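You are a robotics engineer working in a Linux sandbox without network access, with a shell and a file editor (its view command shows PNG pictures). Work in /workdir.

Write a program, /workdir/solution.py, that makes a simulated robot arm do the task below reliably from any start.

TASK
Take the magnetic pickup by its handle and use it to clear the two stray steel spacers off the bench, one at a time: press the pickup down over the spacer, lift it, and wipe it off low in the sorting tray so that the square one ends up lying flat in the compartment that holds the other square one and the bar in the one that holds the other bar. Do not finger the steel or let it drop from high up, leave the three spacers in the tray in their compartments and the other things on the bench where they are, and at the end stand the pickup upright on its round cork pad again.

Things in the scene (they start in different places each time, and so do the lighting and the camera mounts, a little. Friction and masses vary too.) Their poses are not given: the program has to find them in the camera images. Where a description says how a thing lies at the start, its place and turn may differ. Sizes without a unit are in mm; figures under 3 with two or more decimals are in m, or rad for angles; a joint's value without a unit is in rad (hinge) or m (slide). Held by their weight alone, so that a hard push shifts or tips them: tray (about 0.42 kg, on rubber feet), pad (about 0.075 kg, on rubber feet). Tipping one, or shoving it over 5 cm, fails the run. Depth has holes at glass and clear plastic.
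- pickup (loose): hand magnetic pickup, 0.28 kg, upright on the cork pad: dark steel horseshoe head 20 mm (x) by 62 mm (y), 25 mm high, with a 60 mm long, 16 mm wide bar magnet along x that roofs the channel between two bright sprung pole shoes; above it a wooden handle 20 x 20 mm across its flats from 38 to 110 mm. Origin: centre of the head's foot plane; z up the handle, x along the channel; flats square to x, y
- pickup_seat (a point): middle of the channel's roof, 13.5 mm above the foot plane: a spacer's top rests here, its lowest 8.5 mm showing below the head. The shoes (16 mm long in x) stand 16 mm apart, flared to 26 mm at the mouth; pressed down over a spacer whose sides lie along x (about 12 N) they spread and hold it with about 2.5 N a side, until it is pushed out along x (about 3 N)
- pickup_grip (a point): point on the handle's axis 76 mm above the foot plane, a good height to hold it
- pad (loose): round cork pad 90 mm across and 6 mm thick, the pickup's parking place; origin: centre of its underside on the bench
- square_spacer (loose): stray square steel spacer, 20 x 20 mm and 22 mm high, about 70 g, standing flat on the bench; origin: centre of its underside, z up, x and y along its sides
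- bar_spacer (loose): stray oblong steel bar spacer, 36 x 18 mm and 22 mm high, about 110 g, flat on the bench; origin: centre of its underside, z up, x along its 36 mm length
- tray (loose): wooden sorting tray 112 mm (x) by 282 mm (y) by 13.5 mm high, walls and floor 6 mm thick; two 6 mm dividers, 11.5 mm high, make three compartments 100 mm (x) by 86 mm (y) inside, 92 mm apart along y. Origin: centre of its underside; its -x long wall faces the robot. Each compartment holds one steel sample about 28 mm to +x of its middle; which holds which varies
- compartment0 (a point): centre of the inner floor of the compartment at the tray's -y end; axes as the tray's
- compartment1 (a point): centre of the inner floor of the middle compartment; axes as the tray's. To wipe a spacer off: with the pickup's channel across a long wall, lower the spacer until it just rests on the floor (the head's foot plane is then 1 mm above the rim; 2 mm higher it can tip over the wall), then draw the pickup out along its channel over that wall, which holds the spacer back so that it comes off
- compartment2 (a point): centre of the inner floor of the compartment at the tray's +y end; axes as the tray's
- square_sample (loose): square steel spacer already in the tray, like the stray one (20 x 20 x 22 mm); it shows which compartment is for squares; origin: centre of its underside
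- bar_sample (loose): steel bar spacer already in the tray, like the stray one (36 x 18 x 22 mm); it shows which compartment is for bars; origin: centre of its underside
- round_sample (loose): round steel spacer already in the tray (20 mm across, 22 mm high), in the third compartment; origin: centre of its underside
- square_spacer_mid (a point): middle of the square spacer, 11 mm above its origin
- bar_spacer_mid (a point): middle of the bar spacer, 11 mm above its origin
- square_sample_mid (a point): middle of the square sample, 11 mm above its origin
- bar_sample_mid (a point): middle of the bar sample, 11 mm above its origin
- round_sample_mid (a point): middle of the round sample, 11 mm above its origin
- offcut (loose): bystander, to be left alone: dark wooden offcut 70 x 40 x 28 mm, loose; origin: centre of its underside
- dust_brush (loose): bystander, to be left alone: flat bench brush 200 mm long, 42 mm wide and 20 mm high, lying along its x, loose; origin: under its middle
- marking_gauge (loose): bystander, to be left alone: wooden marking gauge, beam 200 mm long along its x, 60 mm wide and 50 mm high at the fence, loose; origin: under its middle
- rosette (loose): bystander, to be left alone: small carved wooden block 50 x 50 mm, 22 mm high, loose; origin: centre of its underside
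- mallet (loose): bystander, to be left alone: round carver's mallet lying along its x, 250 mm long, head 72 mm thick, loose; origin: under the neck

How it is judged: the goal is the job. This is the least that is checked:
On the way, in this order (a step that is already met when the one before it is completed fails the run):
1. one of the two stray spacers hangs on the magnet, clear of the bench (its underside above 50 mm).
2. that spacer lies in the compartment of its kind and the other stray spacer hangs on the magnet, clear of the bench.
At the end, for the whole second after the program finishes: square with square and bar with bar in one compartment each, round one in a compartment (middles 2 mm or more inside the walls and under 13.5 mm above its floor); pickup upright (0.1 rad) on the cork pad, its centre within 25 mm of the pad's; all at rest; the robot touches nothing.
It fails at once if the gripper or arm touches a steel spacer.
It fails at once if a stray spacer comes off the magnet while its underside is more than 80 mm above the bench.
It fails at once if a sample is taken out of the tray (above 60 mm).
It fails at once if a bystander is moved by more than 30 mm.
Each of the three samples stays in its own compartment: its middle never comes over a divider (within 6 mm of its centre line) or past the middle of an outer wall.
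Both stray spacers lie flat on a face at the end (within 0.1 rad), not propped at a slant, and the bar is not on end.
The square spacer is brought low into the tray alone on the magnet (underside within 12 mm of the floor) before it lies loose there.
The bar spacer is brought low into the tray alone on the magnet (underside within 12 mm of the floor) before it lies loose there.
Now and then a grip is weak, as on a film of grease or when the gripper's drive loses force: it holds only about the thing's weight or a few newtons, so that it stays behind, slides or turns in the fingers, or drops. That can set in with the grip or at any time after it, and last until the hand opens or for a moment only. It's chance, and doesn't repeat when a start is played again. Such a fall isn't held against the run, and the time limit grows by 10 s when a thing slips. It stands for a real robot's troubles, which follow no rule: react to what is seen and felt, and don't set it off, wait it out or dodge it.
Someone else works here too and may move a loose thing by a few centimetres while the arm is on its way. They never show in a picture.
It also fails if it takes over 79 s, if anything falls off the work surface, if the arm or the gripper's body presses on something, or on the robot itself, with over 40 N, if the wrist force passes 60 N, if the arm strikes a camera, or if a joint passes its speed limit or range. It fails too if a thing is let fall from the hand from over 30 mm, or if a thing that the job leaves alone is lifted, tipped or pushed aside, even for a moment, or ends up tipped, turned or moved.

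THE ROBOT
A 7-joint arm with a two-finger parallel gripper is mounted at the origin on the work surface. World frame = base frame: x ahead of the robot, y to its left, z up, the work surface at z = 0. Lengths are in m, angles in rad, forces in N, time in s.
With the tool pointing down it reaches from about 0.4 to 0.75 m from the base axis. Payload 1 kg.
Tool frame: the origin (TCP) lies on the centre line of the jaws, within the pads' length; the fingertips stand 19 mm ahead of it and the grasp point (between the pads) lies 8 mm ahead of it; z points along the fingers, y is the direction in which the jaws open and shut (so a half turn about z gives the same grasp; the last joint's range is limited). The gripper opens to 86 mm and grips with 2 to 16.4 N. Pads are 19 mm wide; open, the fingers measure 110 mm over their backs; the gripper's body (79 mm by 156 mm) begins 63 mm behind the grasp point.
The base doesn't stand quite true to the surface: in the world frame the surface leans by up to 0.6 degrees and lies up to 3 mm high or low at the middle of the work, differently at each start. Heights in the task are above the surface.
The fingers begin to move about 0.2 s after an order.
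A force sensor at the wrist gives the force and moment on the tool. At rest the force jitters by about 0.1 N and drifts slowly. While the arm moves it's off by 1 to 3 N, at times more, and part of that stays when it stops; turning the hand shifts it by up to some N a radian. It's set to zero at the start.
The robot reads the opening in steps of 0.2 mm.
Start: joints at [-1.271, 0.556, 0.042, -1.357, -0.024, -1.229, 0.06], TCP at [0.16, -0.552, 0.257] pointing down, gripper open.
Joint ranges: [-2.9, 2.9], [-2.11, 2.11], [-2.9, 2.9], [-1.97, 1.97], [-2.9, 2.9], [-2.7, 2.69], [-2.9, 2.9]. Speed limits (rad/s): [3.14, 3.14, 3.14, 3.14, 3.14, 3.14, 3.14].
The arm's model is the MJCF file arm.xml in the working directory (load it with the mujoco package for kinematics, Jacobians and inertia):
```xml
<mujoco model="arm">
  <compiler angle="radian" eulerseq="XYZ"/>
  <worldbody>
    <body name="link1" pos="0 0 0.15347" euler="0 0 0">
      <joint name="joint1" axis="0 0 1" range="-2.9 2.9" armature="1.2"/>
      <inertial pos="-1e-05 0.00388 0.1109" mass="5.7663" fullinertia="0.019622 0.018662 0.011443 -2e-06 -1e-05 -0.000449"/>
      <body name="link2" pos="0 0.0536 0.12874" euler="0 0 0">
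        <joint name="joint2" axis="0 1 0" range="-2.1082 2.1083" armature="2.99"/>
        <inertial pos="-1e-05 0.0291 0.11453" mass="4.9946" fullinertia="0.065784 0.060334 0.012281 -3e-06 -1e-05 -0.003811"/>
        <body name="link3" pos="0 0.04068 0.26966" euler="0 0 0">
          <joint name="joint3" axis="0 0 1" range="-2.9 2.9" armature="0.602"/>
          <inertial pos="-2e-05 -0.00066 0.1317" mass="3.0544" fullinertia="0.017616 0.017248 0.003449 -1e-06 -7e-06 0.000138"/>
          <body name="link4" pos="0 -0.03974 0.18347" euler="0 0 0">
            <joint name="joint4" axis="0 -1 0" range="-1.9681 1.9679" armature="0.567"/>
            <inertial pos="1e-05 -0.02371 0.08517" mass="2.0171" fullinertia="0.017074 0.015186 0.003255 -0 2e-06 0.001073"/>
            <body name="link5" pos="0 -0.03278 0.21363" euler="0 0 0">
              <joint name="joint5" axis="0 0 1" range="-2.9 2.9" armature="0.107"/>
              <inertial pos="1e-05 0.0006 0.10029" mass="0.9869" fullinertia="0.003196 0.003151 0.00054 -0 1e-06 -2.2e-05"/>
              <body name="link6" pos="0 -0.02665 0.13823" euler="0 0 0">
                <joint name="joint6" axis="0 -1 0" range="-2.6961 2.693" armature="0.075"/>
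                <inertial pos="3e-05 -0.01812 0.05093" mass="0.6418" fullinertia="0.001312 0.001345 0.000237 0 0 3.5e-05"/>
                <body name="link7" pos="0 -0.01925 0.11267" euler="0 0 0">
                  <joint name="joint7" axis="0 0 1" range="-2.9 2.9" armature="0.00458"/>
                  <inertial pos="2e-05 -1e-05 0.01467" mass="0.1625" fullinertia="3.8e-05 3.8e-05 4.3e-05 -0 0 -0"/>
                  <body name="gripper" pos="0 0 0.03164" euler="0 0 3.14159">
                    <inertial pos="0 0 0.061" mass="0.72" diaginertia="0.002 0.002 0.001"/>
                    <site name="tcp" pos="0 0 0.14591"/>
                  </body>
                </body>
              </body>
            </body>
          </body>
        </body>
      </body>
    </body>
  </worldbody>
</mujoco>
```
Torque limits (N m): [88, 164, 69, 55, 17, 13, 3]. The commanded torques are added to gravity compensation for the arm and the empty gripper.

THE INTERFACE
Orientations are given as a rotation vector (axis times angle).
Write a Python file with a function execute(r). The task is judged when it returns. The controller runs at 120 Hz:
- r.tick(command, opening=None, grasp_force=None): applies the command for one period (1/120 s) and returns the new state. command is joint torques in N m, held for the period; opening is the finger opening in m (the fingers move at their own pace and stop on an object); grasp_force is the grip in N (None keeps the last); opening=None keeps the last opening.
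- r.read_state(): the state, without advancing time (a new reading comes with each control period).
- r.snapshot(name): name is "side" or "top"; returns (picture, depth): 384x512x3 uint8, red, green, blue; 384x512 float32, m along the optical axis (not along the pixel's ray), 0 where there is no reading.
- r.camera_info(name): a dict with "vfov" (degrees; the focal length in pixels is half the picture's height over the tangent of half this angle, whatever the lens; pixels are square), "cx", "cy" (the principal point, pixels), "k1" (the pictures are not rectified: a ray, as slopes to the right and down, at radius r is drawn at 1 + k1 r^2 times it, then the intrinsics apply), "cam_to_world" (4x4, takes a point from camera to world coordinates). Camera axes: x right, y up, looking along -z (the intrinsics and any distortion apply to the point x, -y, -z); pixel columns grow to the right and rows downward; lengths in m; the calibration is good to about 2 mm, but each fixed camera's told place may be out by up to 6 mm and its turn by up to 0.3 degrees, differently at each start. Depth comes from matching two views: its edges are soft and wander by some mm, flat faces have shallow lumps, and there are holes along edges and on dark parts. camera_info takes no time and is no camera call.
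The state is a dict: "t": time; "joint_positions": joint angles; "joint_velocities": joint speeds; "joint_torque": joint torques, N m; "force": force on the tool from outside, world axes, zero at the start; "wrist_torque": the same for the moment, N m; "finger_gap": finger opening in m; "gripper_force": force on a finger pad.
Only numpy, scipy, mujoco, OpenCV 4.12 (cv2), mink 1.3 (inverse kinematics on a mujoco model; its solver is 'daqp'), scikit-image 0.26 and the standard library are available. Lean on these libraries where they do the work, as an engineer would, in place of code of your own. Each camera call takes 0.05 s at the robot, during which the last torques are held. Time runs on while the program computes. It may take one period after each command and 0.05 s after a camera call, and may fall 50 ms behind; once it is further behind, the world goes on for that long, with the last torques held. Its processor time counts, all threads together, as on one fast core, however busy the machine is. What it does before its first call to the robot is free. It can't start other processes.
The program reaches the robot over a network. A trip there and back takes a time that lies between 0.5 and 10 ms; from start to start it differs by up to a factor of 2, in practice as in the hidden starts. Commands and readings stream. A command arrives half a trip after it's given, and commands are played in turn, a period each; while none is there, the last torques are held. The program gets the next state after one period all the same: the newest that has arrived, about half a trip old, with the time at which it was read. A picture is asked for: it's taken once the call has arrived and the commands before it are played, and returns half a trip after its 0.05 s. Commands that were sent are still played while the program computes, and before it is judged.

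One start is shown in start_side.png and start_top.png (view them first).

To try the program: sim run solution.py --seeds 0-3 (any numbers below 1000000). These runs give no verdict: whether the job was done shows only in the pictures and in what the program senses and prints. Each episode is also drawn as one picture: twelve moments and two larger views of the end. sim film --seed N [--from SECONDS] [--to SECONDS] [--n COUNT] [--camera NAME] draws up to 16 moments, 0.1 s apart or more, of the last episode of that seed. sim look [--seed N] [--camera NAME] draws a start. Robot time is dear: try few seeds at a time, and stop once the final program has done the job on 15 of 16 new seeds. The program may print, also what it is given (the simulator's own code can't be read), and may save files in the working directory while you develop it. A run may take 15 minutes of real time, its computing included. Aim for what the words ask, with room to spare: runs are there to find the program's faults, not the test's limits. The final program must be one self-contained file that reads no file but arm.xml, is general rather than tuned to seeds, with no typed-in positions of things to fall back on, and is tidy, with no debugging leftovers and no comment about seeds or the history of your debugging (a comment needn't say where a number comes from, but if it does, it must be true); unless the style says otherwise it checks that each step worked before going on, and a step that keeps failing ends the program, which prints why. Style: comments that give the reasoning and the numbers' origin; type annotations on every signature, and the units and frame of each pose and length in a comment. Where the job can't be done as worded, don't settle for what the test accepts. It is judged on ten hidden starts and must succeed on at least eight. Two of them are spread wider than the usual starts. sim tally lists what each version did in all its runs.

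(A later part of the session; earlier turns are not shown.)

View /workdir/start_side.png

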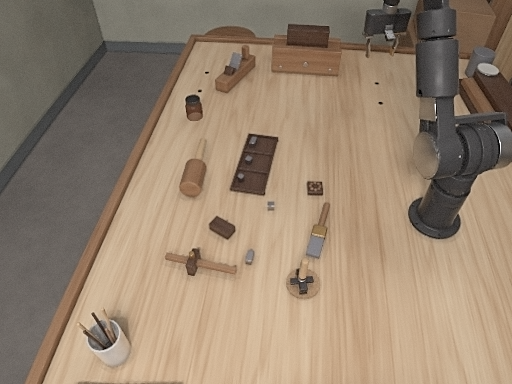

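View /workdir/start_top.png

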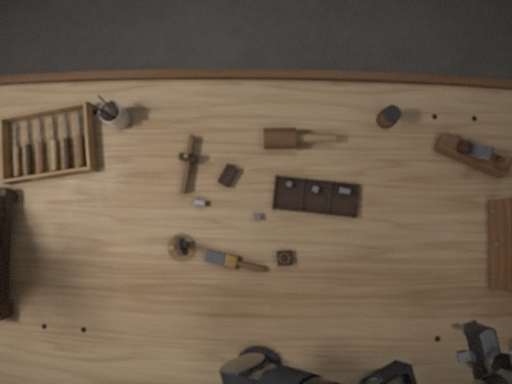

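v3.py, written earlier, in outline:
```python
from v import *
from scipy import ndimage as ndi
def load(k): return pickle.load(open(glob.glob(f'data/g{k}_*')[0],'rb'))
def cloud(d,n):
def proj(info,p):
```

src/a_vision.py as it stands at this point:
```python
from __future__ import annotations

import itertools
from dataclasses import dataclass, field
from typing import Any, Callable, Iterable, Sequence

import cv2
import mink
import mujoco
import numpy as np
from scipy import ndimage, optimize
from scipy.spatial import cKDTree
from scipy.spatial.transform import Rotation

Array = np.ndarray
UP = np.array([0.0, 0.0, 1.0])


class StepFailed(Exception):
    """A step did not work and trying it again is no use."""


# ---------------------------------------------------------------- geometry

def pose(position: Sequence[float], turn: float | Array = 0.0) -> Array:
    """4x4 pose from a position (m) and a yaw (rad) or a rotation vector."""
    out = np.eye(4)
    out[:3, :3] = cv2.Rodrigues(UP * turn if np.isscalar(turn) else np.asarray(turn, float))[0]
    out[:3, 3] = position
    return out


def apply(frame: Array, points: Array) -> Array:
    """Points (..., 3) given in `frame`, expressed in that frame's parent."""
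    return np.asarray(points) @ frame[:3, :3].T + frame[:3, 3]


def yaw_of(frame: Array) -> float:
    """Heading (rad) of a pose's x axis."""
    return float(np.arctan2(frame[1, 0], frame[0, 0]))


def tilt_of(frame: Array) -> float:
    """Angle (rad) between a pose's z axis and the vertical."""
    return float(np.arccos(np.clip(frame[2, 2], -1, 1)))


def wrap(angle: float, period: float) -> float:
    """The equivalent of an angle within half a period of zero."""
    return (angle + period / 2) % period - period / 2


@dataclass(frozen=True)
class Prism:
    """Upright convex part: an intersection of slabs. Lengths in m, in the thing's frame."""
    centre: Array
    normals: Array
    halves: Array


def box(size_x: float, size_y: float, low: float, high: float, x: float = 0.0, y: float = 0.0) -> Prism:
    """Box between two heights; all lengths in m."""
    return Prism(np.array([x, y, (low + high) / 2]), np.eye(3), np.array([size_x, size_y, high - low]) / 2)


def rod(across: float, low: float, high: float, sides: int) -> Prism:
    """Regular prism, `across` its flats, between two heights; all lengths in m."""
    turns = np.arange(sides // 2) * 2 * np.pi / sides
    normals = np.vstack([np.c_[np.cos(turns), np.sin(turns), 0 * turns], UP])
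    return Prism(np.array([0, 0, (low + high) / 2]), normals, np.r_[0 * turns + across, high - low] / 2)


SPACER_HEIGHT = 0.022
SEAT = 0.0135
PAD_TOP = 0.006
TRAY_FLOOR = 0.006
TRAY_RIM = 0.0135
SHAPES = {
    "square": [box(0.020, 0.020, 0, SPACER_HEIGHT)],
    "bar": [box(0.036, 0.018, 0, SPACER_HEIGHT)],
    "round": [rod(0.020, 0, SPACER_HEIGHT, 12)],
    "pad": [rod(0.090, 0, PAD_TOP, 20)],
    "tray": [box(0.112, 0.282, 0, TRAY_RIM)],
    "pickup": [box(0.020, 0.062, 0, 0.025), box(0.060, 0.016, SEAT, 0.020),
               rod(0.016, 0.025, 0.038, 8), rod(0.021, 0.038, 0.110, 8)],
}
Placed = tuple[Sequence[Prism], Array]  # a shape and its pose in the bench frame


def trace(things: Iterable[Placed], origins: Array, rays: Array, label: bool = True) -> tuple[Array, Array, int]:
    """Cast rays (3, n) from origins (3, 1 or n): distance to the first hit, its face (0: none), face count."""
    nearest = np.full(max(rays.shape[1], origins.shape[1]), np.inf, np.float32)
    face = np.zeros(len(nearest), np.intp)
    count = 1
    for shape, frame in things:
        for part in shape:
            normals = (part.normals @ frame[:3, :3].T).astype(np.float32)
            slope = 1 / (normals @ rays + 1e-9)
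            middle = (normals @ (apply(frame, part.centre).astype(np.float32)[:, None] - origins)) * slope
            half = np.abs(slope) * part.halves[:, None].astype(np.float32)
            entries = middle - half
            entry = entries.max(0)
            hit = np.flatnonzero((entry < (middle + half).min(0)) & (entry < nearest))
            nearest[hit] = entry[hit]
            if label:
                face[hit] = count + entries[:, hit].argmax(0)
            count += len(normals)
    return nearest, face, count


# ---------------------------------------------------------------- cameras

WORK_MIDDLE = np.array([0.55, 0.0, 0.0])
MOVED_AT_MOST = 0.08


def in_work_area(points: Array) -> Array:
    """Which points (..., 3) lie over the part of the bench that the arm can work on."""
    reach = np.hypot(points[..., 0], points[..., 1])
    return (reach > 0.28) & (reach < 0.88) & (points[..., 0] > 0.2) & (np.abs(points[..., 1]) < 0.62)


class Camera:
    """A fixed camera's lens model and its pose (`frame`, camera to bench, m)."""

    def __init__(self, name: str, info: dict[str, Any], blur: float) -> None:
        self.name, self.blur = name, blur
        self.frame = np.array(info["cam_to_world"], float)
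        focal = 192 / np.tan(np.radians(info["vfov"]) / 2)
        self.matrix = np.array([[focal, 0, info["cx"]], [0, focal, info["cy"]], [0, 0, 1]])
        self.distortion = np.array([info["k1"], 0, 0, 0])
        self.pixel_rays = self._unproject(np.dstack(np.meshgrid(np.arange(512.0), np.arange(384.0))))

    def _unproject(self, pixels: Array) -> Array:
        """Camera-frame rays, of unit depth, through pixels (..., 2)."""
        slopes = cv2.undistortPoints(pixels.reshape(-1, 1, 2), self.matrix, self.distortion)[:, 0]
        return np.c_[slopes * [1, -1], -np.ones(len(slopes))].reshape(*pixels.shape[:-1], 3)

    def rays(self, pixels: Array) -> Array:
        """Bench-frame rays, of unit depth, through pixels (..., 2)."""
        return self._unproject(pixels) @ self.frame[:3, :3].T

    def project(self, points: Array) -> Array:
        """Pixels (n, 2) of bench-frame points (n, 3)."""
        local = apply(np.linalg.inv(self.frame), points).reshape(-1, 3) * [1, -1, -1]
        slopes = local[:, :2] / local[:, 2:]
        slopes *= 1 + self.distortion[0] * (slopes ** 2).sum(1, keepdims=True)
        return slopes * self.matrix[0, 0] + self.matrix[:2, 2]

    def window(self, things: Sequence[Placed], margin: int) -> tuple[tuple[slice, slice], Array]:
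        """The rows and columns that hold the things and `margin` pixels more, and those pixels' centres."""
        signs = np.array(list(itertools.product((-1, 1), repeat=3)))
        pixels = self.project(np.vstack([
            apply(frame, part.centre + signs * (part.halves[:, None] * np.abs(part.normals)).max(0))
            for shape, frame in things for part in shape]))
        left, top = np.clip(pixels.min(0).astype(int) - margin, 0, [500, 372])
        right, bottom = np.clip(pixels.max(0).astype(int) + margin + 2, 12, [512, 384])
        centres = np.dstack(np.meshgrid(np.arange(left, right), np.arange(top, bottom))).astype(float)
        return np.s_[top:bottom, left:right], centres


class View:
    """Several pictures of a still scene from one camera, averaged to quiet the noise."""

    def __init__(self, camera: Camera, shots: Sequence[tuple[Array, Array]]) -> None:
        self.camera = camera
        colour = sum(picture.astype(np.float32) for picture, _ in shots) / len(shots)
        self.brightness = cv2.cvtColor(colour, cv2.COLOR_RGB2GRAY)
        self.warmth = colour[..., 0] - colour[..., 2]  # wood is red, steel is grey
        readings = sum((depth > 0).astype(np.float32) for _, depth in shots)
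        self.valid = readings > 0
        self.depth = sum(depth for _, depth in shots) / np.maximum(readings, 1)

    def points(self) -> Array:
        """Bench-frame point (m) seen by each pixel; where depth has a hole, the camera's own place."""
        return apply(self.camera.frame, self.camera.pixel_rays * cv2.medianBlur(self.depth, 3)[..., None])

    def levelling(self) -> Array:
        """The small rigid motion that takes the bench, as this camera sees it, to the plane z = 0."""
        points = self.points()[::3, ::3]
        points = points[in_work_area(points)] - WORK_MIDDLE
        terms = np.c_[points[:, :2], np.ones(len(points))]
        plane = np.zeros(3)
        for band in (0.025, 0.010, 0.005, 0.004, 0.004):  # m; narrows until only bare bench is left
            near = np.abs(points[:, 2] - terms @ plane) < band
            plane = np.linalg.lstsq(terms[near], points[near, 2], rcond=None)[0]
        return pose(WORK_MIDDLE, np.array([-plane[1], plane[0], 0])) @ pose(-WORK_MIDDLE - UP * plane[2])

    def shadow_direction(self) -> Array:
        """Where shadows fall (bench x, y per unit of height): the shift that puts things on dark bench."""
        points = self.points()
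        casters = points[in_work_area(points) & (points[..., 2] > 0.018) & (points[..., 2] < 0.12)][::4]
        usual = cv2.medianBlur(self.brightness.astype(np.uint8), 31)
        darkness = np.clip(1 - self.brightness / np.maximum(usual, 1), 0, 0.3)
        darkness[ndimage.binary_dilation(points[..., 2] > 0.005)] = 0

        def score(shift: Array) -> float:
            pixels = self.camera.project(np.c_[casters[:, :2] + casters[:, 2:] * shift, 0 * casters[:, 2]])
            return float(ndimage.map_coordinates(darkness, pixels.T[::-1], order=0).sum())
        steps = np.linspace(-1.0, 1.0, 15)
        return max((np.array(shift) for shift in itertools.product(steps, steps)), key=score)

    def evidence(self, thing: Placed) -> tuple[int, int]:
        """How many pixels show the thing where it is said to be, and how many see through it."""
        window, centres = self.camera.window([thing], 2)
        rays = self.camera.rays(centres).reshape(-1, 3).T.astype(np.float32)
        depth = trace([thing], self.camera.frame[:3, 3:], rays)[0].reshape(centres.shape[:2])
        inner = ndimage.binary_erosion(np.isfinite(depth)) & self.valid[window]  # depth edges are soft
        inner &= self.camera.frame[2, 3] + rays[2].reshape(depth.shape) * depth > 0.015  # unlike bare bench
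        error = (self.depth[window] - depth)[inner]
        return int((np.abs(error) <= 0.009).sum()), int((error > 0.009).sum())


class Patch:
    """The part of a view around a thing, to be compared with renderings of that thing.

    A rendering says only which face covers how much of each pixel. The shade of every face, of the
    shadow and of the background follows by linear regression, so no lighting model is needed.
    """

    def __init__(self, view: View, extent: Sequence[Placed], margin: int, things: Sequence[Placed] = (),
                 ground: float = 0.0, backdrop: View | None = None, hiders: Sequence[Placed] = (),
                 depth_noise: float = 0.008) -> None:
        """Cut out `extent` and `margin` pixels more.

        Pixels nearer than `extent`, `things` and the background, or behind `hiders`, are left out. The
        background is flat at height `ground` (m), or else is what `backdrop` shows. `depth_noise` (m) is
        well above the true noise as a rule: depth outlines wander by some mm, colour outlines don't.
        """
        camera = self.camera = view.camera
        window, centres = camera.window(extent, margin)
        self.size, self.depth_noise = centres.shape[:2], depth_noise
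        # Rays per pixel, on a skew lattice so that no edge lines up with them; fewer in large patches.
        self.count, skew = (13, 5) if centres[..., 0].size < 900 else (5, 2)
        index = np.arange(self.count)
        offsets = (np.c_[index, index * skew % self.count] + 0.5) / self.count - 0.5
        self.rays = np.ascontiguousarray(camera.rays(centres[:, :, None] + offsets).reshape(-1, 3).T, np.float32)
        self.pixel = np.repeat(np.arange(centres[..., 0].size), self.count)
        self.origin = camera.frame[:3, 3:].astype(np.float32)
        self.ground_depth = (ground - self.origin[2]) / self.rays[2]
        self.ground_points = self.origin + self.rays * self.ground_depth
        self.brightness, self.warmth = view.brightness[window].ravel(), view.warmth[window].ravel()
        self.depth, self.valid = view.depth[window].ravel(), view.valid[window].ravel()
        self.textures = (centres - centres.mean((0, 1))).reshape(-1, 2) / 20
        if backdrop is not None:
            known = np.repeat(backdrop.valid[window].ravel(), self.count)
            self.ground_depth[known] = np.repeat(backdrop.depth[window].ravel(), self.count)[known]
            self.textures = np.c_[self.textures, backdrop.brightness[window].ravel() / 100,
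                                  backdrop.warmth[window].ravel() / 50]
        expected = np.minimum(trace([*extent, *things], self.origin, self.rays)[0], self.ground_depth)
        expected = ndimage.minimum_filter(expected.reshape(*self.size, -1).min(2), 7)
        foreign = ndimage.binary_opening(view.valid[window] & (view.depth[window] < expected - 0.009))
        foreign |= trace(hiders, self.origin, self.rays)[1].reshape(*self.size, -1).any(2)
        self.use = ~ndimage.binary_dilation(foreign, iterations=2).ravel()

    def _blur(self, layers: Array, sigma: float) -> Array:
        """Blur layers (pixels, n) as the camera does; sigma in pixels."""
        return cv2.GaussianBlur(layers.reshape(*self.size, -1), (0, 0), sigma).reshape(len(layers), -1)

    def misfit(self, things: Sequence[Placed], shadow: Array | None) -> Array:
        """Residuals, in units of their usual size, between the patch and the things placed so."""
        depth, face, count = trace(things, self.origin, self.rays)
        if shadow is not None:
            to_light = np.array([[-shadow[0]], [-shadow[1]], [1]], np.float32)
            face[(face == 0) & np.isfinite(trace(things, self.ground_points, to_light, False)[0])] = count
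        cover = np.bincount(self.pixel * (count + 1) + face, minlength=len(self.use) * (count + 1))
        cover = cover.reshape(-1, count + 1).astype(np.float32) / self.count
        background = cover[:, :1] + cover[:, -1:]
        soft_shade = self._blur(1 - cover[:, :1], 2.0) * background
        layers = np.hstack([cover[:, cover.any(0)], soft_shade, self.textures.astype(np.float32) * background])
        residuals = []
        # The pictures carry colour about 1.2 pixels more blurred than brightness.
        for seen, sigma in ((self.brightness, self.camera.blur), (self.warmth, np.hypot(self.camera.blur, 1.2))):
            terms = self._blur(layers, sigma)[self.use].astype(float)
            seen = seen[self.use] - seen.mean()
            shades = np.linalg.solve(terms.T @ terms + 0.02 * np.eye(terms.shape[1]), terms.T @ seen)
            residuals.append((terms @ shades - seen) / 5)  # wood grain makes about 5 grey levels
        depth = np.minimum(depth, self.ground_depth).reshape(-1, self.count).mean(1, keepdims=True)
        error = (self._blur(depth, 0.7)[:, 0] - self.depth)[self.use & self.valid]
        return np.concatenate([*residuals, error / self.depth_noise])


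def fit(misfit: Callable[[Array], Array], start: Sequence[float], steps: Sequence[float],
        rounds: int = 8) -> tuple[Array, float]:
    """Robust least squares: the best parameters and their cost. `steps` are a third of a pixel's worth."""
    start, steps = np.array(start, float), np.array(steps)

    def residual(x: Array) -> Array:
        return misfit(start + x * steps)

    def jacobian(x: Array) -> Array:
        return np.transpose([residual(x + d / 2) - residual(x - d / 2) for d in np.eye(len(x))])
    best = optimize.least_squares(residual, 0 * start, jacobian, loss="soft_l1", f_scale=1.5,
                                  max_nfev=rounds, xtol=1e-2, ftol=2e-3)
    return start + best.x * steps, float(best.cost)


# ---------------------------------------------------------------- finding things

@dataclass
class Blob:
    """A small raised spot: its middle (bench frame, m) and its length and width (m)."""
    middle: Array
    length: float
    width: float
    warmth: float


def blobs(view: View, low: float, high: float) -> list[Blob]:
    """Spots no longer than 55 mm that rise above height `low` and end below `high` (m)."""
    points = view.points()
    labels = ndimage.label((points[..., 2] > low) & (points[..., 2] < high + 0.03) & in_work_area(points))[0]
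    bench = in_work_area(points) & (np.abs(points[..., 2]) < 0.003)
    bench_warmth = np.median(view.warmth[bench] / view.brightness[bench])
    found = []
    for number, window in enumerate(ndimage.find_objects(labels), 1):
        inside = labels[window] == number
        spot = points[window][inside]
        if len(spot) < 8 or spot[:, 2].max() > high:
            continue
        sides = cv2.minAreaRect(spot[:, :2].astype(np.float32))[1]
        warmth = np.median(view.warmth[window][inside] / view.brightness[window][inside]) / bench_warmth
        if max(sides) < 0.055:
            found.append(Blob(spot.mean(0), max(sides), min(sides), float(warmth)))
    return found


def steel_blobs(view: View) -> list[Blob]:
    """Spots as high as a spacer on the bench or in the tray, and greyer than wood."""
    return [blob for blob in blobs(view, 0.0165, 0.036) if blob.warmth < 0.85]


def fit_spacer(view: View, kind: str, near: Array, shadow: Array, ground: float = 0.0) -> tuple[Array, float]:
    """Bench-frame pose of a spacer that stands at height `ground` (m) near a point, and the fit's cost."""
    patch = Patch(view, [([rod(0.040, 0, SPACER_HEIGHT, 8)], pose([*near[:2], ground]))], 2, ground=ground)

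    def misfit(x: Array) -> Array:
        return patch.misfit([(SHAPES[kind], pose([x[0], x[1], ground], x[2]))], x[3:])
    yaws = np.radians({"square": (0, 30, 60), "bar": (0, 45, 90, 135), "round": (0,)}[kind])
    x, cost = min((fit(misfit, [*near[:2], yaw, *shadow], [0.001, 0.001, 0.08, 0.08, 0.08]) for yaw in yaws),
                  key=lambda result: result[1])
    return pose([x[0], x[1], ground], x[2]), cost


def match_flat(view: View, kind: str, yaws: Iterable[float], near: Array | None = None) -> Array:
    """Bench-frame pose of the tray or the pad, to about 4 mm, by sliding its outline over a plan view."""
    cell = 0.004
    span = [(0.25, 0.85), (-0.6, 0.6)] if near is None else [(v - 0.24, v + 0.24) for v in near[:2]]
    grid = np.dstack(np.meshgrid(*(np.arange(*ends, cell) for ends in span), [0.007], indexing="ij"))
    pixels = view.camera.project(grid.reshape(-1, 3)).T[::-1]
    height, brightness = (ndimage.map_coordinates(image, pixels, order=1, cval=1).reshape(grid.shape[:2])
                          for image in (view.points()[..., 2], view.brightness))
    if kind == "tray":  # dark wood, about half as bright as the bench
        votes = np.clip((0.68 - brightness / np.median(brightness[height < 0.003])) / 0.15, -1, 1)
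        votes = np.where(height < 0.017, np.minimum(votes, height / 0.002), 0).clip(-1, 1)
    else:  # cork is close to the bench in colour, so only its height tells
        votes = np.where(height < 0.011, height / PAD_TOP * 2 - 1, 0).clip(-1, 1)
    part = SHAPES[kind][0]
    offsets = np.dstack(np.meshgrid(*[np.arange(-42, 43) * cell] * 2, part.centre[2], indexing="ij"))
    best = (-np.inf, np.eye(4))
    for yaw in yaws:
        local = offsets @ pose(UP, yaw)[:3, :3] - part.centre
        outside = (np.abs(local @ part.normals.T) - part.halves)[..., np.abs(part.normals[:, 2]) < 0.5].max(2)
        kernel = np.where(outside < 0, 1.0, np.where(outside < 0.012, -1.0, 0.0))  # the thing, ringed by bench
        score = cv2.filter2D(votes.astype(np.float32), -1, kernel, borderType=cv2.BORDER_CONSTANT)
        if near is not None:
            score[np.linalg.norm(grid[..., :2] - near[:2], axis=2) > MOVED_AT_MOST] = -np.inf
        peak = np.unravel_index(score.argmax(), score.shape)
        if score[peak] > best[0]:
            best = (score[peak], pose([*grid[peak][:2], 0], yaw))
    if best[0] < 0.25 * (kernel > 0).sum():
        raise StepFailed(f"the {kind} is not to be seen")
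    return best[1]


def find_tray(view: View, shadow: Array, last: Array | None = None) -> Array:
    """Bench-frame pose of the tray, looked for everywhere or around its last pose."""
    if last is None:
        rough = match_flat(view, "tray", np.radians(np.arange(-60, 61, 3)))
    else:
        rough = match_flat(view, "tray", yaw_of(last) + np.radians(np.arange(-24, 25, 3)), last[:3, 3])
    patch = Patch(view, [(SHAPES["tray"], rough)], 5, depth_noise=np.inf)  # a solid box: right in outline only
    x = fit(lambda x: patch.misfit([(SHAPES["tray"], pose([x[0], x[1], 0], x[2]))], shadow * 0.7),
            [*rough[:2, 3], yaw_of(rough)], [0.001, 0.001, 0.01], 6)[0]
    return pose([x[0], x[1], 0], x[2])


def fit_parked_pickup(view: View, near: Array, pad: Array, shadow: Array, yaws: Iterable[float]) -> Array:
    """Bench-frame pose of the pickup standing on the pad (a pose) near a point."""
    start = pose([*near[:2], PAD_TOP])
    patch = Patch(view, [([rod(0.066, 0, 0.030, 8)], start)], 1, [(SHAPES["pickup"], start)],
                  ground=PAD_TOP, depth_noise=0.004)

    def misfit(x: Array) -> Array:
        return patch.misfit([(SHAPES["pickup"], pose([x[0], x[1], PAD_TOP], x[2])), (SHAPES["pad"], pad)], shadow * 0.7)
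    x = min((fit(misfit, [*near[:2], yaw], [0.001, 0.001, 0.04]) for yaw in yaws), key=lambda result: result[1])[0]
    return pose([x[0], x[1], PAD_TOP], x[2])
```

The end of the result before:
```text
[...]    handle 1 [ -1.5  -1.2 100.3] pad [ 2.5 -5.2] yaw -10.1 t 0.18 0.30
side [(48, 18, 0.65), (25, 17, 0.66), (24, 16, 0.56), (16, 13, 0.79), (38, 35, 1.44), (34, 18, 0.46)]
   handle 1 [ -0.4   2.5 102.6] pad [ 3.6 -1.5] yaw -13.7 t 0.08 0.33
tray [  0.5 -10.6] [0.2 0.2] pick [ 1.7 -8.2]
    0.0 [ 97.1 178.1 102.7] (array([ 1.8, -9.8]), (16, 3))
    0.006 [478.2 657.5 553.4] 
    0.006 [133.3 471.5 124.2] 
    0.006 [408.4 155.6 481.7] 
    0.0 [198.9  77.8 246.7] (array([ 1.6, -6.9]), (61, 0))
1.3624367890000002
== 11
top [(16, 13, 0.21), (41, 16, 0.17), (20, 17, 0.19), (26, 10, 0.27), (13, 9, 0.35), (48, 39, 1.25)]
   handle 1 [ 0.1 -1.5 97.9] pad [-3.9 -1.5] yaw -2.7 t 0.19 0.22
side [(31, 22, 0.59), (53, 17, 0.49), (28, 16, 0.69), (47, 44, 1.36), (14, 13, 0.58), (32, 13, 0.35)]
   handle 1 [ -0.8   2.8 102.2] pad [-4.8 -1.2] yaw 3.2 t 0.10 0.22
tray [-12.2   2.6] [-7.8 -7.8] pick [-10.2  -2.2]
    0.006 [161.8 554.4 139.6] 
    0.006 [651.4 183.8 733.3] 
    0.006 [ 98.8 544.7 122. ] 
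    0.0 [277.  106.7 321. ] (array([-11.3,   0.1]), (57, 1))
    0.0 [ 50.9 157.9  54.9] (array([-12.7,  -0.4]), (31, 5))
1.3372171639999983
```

```bash
cd /workdir; cat > e3.py <<'E'
import sys,time;sys.path.insert(0,'src')
from a_vision import *
from v3 import load
np.set_printoptions(precision=1,suppress=True,linewidth=170)
R=[];X=[]
def shape(x): return [box(x[0],x[1],0,x[2]),box(x[3],x[4],SEAT,x[5]),rod(x[6],.025,x[7],8),rod(x[8],x[7],.11,8)]
for k in range(12):
    d=load(k);c=Camera('side',d['info']['side'],.4);V=View(c,d['side']);c.frame=V.levelling()@c.frame
    ct=Camera('top',d['info']['top'],1);Vt=View(ct,d['top']);ct.frame=Vt.levelling()@ct.frame;sh=Vt.shadow_direction()*.7
    near=blobs(V,.09,.13)[0].middle;pad=match_flat(V,'pad',[0],near);P=fit_parked_pickup(V,near,pad,sh,np.radians([0,45,90,135]))
    pa=Patch(V,[([rod(0.07, 0, 0.050, 8)], P)],2,[(SHAPES['pickup'],P)],ground=0,depth_noise=.003)
    f=lambda x:pa.misfit([(shape(x[7:]),pose([x[0],x[1],.006],x[2])),(SHAPES['pad'],pose([x[3],x[4],0]))],x[5:7])
    x,cst=fit(f,[*P[:2,3],yaw_of(P),*pad[:2,3],*sh,.02,.062,.025,.06,.016,.02,.016,.038,.021],[.001,.001,.04,.001,.001,.08,.08]+[.001]*9,25)
    print(k,x[7:]*1e3,(x[:2]-P[:2,3])*1e3,np.degrees(x[2]-yaw_of(P)).round(1),x[5:7],sh);X.append(x[7:])
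    a=np.zeros(pa.size);a.ravel()[pa.use]=f(x)[:pa.use.sum()]*5;b=pa.brightness.reshape(pa.size);R.append(cv2.resize(np.vstack([b,a+b]),(320,640),interpolation=0))
print(np.median(X,0)*1e3)
cv2.imwrite('pics/a.png',(np.vstack([np.hstack(R[:6]),np.hstack(R[6:])])*1.2).clip(0,255).astype(np.uint8))
E
OMP_NUM_THREADS=1 python e3.py
```

View /workdir/pics/a.png

```text
0 [20.1 60.9 23.9 61.  15.9 20.  17.7 38.9 21.5] [ 0.1 -0.4] 0.1 [ 0.4 -0.5] [ 0.4 -0.5]
1 [21.8 60.7 23.6 61.  20.9 19.3 20.1 40.7 17.6] [-0.7  0.8] -1.5 [ 0.7 -0.3] [ 0.6 -0.3]
2 [19.8 62.  24.5 59.8 15.8 22.4 15.1 38.8 20.9] [-0.1 -0.1] 0.1 [-0.1 -0.8] [-0.1 -0.7]
3 [20.1 59.3 24.6 58.5 16.3 20.2 19.3 35.  18.6] [ 0.4 -0. ] 0.2 [ 0.3 -0.6] [ 0.4 -0.5]
4 [19.7 61.3 26.6 58.6 15.1 23.1 19.9 46.  21. ] [0.  0.8] 0.1 [0.8 0.4] [0.7 0.3]
5 [23.2 60.8 23.5 60.6 17.5 20.1 20.  44.5 19.9] [0.2 0.5] 1.4 [-0.5 -0.4] [-0.3 -0.4]
6 [21.8 59.6 24.1 60.6 16.9 19.5 20.7 39.3 19. ] [ 0.1 -2.3] -9.2 [0.9 0.2] [ 0.7 -0.2]
7 [21.7 59.8 26.4 60.  16.9 22.1 19.2 39.7 18.5] [0.3 1.2] -2.2 [-0.7  0.1] [-0.5 -0.1]
8 [19.4 60.7 25.9 59.8 17.9 21.  20.7 42.2 20.9] [-0.1  0.4] 0.1 [ 0.3 -0.5] [ 0.4 -0.5]
9 [21.3 62.7 24.9 58.9 15.8 21.3 19.5 42.8 20.1] [-0.1 -0.3] -1.6 [0.6 0.7] [0.5 0.6]
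10 [21.2 60.9 24.9 61.3 17.6 19.5 18.4 39.8 20.8] [0.1 0.2] -0.9 [ 0.5 -0.3] [ 0.5 -0.5]
11 [19.3 61.8 26.  58.8 15.7 22.4 16.9 47.  21.9] [-0.   0.3] -0.6 [0.8 0.6] [0.7 0.4]
[20.7 60.9 24.7 59.9 16.6 20.6 19.4 40.2 20.4]
```

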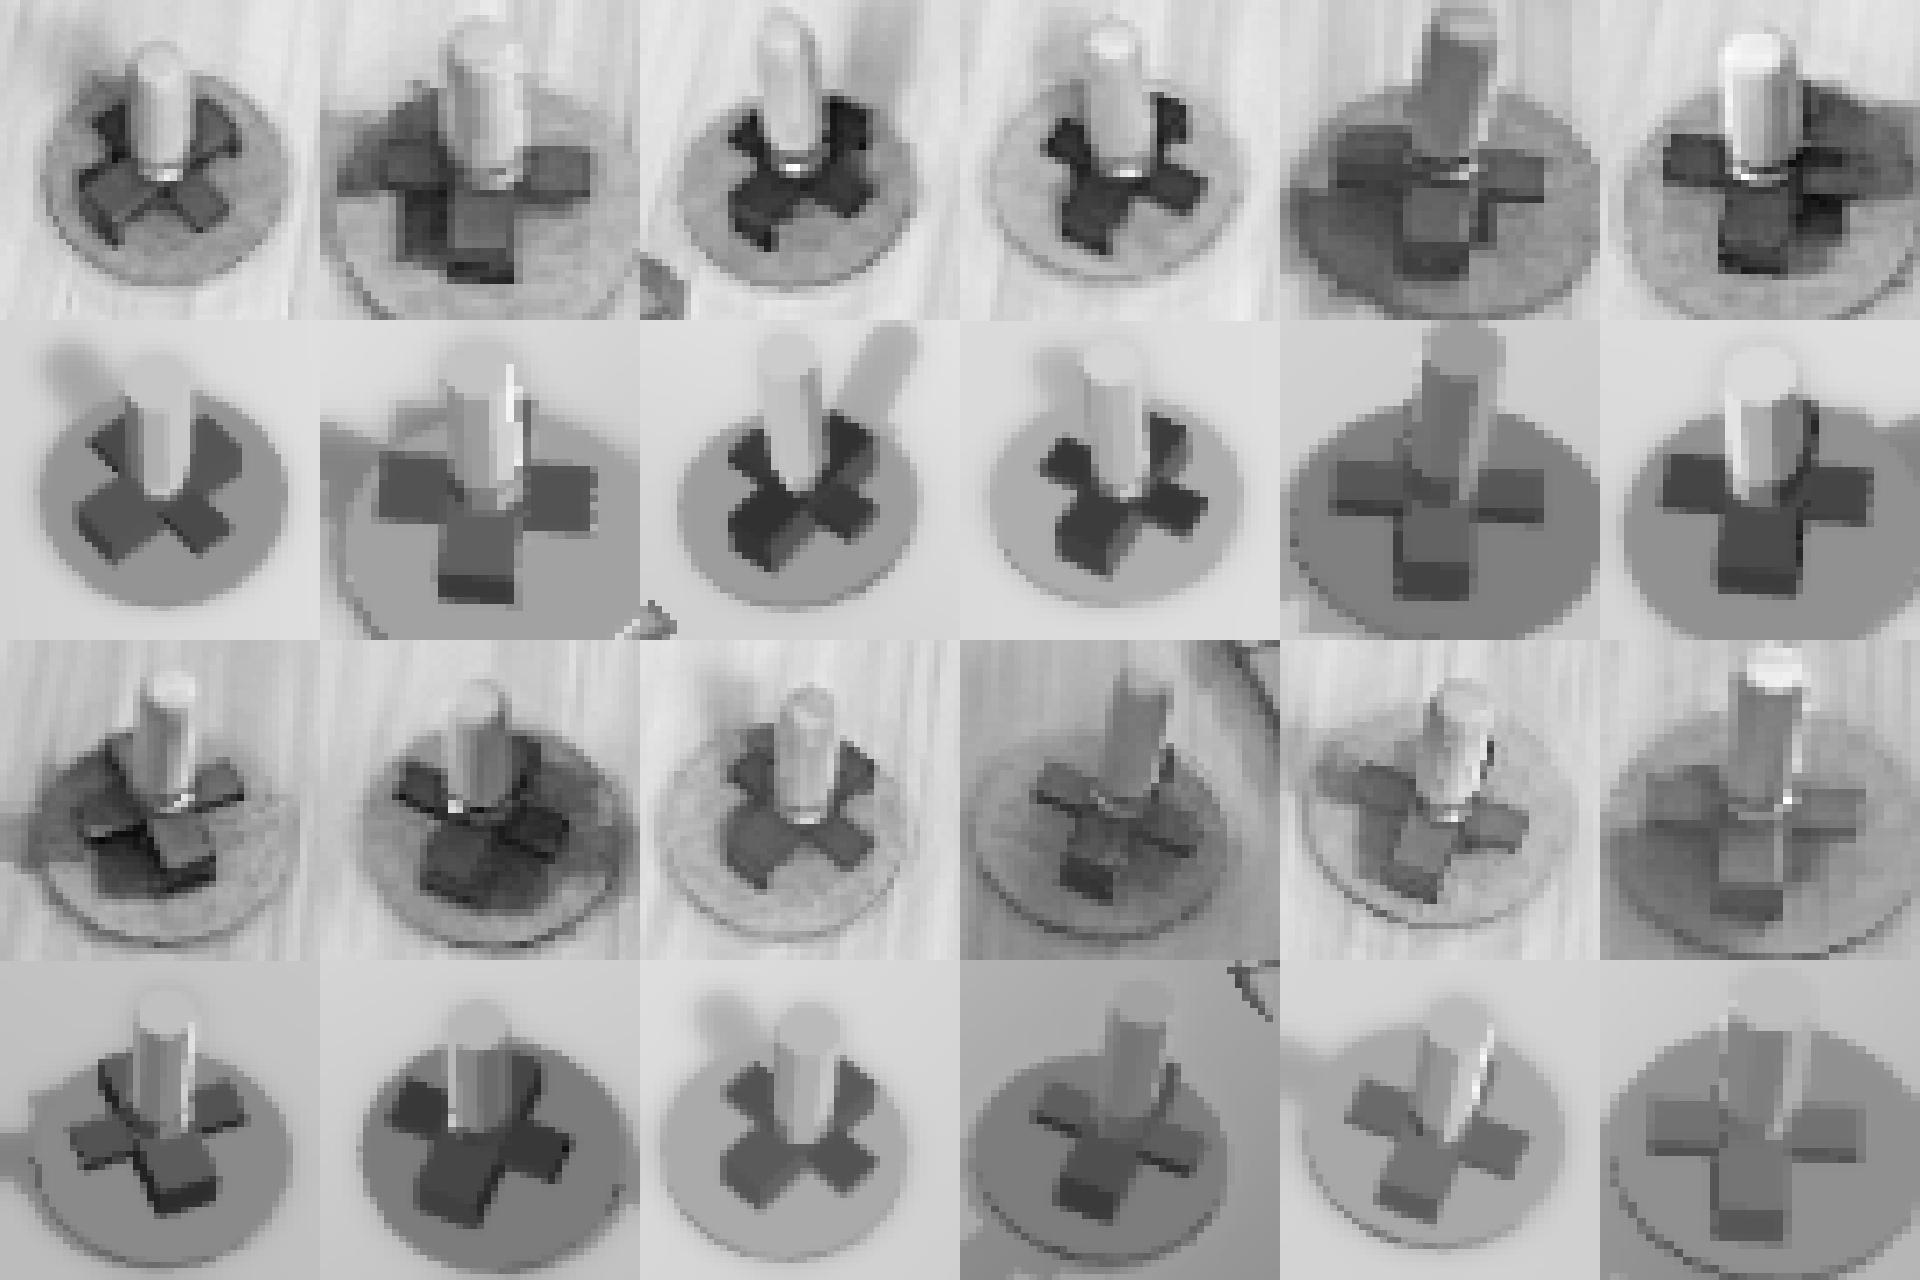

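```bash
cd /workdir; python - <<'E'
s=open('src/a_vision.py').read()
a=s.index("    def misfit(self, things");b=s.index("        residuals = []")
s=s[:a]+'''    def misfit(self, things: Sequence[Placed], shadow: Array | None, under: Sequence[Placed] = ()) -> Array:
        """Residuals, in units of their usual size, between the patch and the things placed so.

        `under` are flat things beneath them, which give the background a shade of their own.
        """
        depth, face, count = trace(things, self.origin, self.rays)
        missed = face == 0
        face[missed & np.isfinite(trace(under, self.origin, self.rays, False)[0])] = count
        if shadow is not None:
            to_light = np.array([[-shadow[0]], [-shadow[1]], [1]], np.float32)
            face[missed & np.isfinite(trace(things, self.ground_points, to_light, False)[0])] = count + 1
        cover = np.bincount(self.pixel * (count + 2) + face, minlength=len(self.use) * (count + 2))
        cover = cover.reshape(-1, count + 2).astype(np.float32) / self.count
        background = cover[:, [0, -2, -1]].sum(1, keepdims=True)
        soft_shade = self._blur(1 - background + cover[:, -1:], 2.0) * background
        layers = np.hstack([cover[:, cover.any(0)], soft_shade, self.textures.astype(np.float32) * background])
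'''+s[b:]
s=s.replace('''shadow: Array, ground: float = 0.0) -> tuple[Array, float]:
    """Bench-frame pose of a spacer that stands at height `ground` (m) near a point, and the fit's cost."""
''','''shadow: Array, tray: Array | None = None) -> tuple[Array, float]:
    """Bench-frame pose of a spacer near a point, on the bench or in the tray (a pose), and the fit's cost."""
    ground, under = (0.0, []) if tray is None else (TRAY_FLOOR, [(SHAPES["tray"], tray)])
''').replace("pose([x[0], x[1], ground], x[2]))], x[3:])","pose([x[0], x[1], ground], x[2]))], x[3:], under)")
s=s.replace('''x[2])), (SHAPES["pad"], pad)], shadow * 0.7)''','''x[2]))], shadow,
                            [(SHAPES["pad"], pad)])''').replace("shadow * 0.7","shadow").replace("return max((np.array(shift) for shift in itertools.product(steps, steps)), key=score)","# Long shifts score a little too well, as they leave fewer points hidden behind their own thing.\n        return 0.7 * max((np.array(shift) for shift in itertools.product(steps, steps)), key=score)")
open('src/a_vision.py','w').write(s)
s=open('e3.py').read()
s=s.replace("*.7","").replace("[box(x[0],x[1],0,x[2]),","[box(x[0],x[1],x[9],x[2]),box(x[0],x[10],0,x[9],y=(x[1]-x[10])/2),box(x[0],x[10],0,x[9],y=-(x[1]-x[10])/2),box(.016,x[11],0.001,x[9]),").replace(".038,.021]",".038,.021,.018,.008,.026]").replace("*9,25","*12,25")
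s=s.replace(",(SHAPES['pad'],pose([x[3],x[4],0]))],x[5:7])","],x[5:7],[(SHAPES['pad'],pose([x[3],x[4],0]))])").replace("ground=0,","ground=.006,")
open('e3.py','w').write(s)
s=open('e2.py').read()
s=s.replace("*.7","").replace("sh,g)","sh,T['top'] if g else None)")
open('e2.py','w').write(s)
E
export OMP_NUM_THREADS=1; python e3.py; python e2.py | grep -E '0.006|=='
```

View /workdir/pics/a.png

```text
0 [21.1 59.6 23.3 60.4 16.1 19.  21.  42.9 21.2 14.3  8.  33. ] [ 0.1 -0.6] 0.3 [ 0.3 -0.4] [ 0.4 -0.5]
1 [20.1 59.  24.8 58.1 15.6 21.7 18.4 39.4 17.2 19.  14.9 26. ] [-0.3  0.4] -0.1 [ 0.7 -0.2] [ 0.6 -0.3]
2 [20.3 61.3 24.9 58.3 15.3 23.2 20.  43.8 20.6 13.9 14.6 33.7] [0.1 0. ] -0.2 [-0.2 -0.8] [-0.1 -0.7]
3 [19.  58.8 26.9 58.1 17.  19.7 21.  40.6 17.9 15.3  4.7 40.8] [0.5 0.1] 0.3 [ 0.3 -0.5] [ 0.4 -0.5]
4 [19.9 61.4 26.8 57.7 14.7 22.1 19.9 45.  20.7 15.9 10.1 26. ] [0. 1.] 0.8 [0.8 0.3] [0.7 0.3]
5 [20.6 60.2 24.  58.9 15.6 21.4 20.1 44.6 19.6 16.5 54.5 26. ] [ 0.6 -0.1] 0.3 [-0.6 -0.4] [-0.3 -0.4]
6 [19.4 59.6 24.8 59.  14.5 21.3 17.1 35.4 18.7 19.2 41.1 34.1] [-0.  -1.1] -3.0 [0.9 0.2] [ 0.7 -0.2]
7 [20.1 60.1 26.8 58.7 14.8 24.  19.5 44.3 18.2 21.6 12.1 25.2] [0.2 0.8] -0.3 [-0.8  0. ] [-0.5 -0.1]
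8 [19.8 60.2 26.7 59.2 15.7 21.7 21.  41.7 20.4 16.8  6.6 33.8] [-0.  0.] 0.4 [ 0.3 -0.4] [ 0.4 -0.5]
9 [19.7 61.8 25.7 59.1 15.8 21.7 20.1 41.8 19.5 18.8 12.6 26. ] [-0.1  0.1] -1.2 [0.3 0.4] [0.5 0.6]
10 [20.  60.6 25.7 59.8 16.1 20.3 19.4 41.  20.4 13.2 22.5 26. ] [-0.1  0.3] -0.0 [ 0.5 -0.2] [ 0.5 -0.5]
11 [19.5 60.3 26.4 59.6 15.2 21.5 15.5 40.4 21.5 16.7 11.1 26. ] [0.  0.7] 0.2 [0.7 0.5] [0.7 0.4]
[20.  60.2 25.7 58.9 15.6 21.6 20.  41.7 20.  16.6 12.3 26. ]
== 0
    0.006 [128.3 531.3 142.4] 
    0.006 [155.2 564.1 125.9] 
    0.006 [201.8 169.1 242.8] 
== 1
    0.006 [469.  109.7 559.3] 
    0.006 [ 61.6 360.4  44.9] 
    0.006 [ 68.9 364.3 106.2] 
== 2
    0.006 [120.  101.6 122. ] 
    0.006 [ 72.5 257.6  62.9] 
    0.006 [ 64.7 218.4  93. ] 
== 3
    0.006 [170.8 103.2 192.9] 
    0.006 [ 75.2 252.   68.9] 
    0.006 [109.9 278.7 107.9] 
== 4
    0.006 [265.2  60.5 351. ] 
    0.006 [ 87.3 334.5 131.5] 
    0.006 [119.5 420.3 104.7] 
== 5
    0.006 [123.1 368.7 107. ] 
    0.006 [ 55.6 281.6  71.2] 
    0.006 [151.2 107.9 164.3] 
== 6
    0.006 [ 86.7 319.9  70. ] 
    0.006 [358.3  60.2 406.3] 
    0.006 [ 31.  329.6  77.1] 
== 7
    0.006 [216.3 478.9 194.9] 
    0.006 [ 48.3 306.4  72.3] 
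    0.006 [435.7 195.5 513. ] 
== 8
    0.006 [163.4  91.4 181.5] 
    0.006 [ 79.  327.9  99.6] 
    0.006 [ 97.7 340.6  81.9] 
== 9
    0.006 [118.8 483.5 103.2] 
    0.006 [591.1 128.9 676.8] 
    0.006 [197.  686.9 257.6] 
== 10
    0.006 [130.9 364.6 166. ] 
    0.006 [106.8 423.2  95.4] 
    0.006 [291.8  71.3 373. ] 
== 11
    0.006 [ 91.2 420.8  69.8] 
    0.006 [560.  165.9 690.1] 
    0.006 [ 98.8 544.7 122. ]
```

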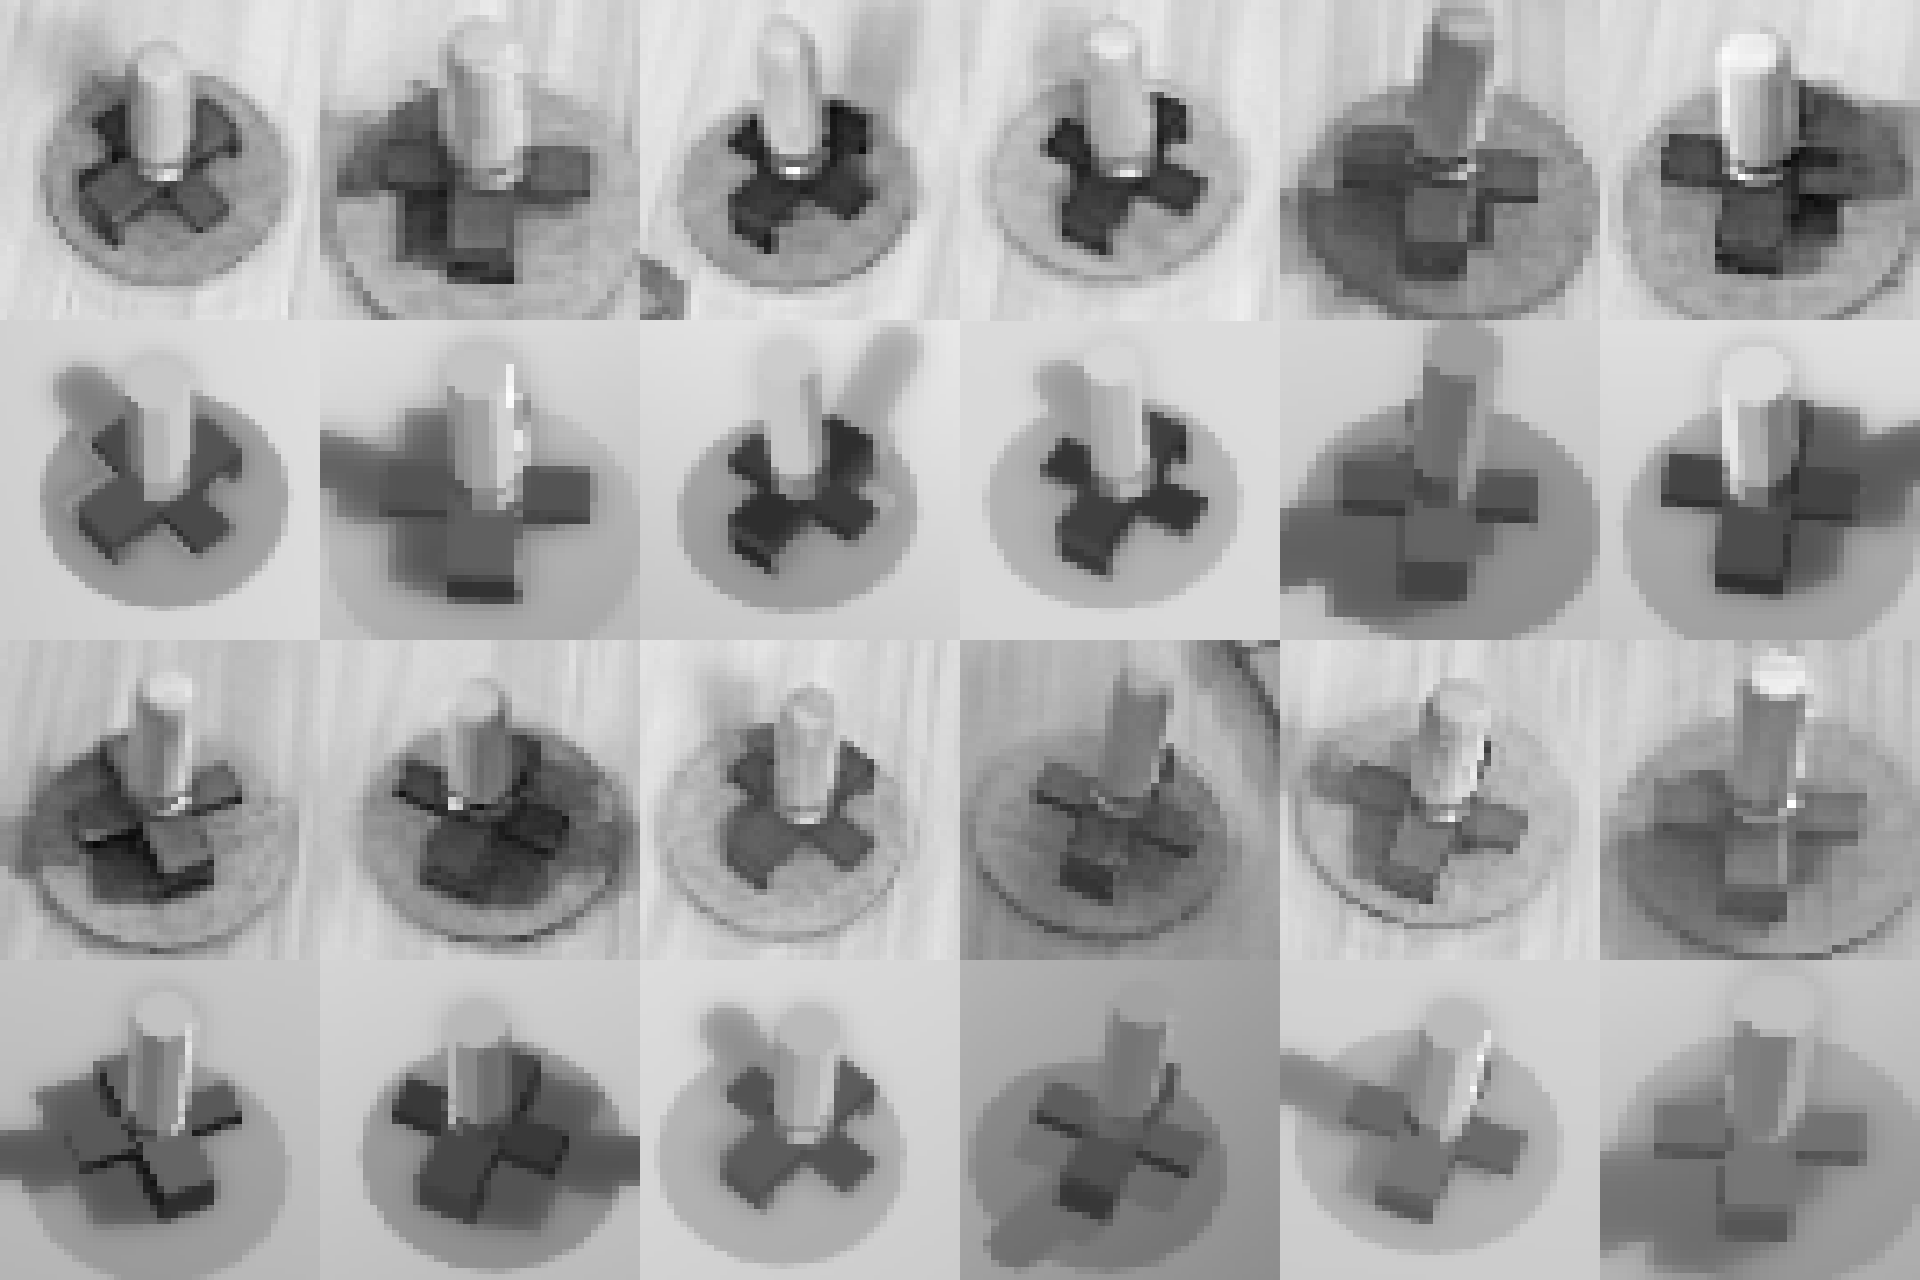

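```bash
cd /workdir; python - <<'E'
s=open('src/a_vision.py').read()
a=s.index('    "pickup": [box');b=s.index("}\nPlaced")
s=s[:a]+'''    # Yoke, two legs, magnet, ferrule and handle; the sizes that the task doesn't give were measured in pictures.
    "pickup": [box(0.020, 0.061, 0.016, 0.0255), box(0.020, 0.008, 0, 0.016, y=0.0265),
               box(0.020, 0.008, 0, 0.016, y=-0.0265), box(0.059, 0.016, SEAT, 0.0215),
               rod(0.020, 0.0255, 0.040, 8), rod(0.020, 0.040, 0.110, 8)],
'''+s[b:]
open('src/a_vision.py','w').write(s)
E
cat > e4.py <<'E'
import sys,time;sys.path.insert(0,'src')
import a_vision as A
from a_vision import *
from v3 import load
from multiprocessing import Pool
np.set_printoptions(precision=0,suppress=True,linewidth=170)
def one(a):
  n,blur,dn,side=a;A.SHAPES['square']=[box(side,side,0,.022)];A.SHAPES['round']=[rod(side,0,.022,12)];Patch.__init__.__defaults__=Patch.__init__.__defaults__[:-1]+(dn,);out=[];tot=0
  for k in range(12):
    d=load(k);V={}
    for m,b in(('top',1.0),('side',.4)):
        c=Camera(m,d['info'][m],blur if m==n else b);V[m]=View(c,d[m][:4]);c.frame=V[m].levelling()@c.frame
    sh=V['top'].shadow_direction();T=find_tray(V['top'],sh);T2=find_tray(V[n],sh,T)
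    B=[b for b in steel_blobs(V['top']) if (abs(apply(np.linalg.inv(T),b.middle)[:2])<[.056,.141]).all()];B.sort(key=lambda b:b.length);B=sorted(B[:2],key=lambda b:b.middle[1])
    c=np.array([[fit_spacer(V[n],kk,apply(T2@np.linalg.inv(T),b.middle),sh,T2)[1] for kk in('square','round')] for b in B]);out.append(c[0,0]-c[0,1]-c[1,0]+c[1,1]);tot+=c.min(1).sum()
  return a,np.array(out),round(tot)
for r in Pool(4).map(one,[('top',.8,.008,.02),('top',1,.008,.02),('top',1.2,.008,.02),('top',1,.003,.02),('top',1,.008,.019),('top',1.1,.004,.019),('side',.4,.008,.02),('side',.4,.003,.02)]):print(r)
E
OMP_NUM_THREADS=1 python e4.py
```

```text
(('top', 0.8, 0.008, 0.02), array([-68., -72., -43., -17.,  70., -45.,  71.,  54., -41., -88.,  56., -58.]), 2127)
(('top', 1, 0.008, 0.02), array([-47., -54., -39., -16.,  55., -35.,  62.,  49., -36., -76.,  47., -50.]), 2195)
(('top', 1.2, 0.008, 0.02), array([-29., -44., -39.,  -1.,  50., -28.,  54.,  41., -32., -62.,  39., -38.]), 2509)
(('top', 1, 0.003, 0.02), array([ -84.,  -86.,  -99.,  -33.,  150.,  -62.,  116.,   78.,  -26., -121.,   48.,  -87.]), 4306)
(('top', 1, 0.008, 0.019), array([-21., -46., -35.,   2.,  52., -40.,  69.,  34., -32., -58.,  44., -31.]), 2345)
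(('top', 1.1, 0.004, 0.019), array([-40., -62., -63.,  -9.,  86., -47.,  84.,  56., -20., -84.,  38., -48.]), 3621)
(('side', 0.4, 0.008, 0.02), array([-109.,  -81.,  -72., -117.,   58., -133.,   93.,   79., -104.,  -48.,   53.,  -71.]), 10603)
(('side', 0.4, 0.003, 0.02), array([-128., -135., -114., -129.,   48., -251.,   91.,  154., -165.,  -84.,   42., -113.]), 16026)
```

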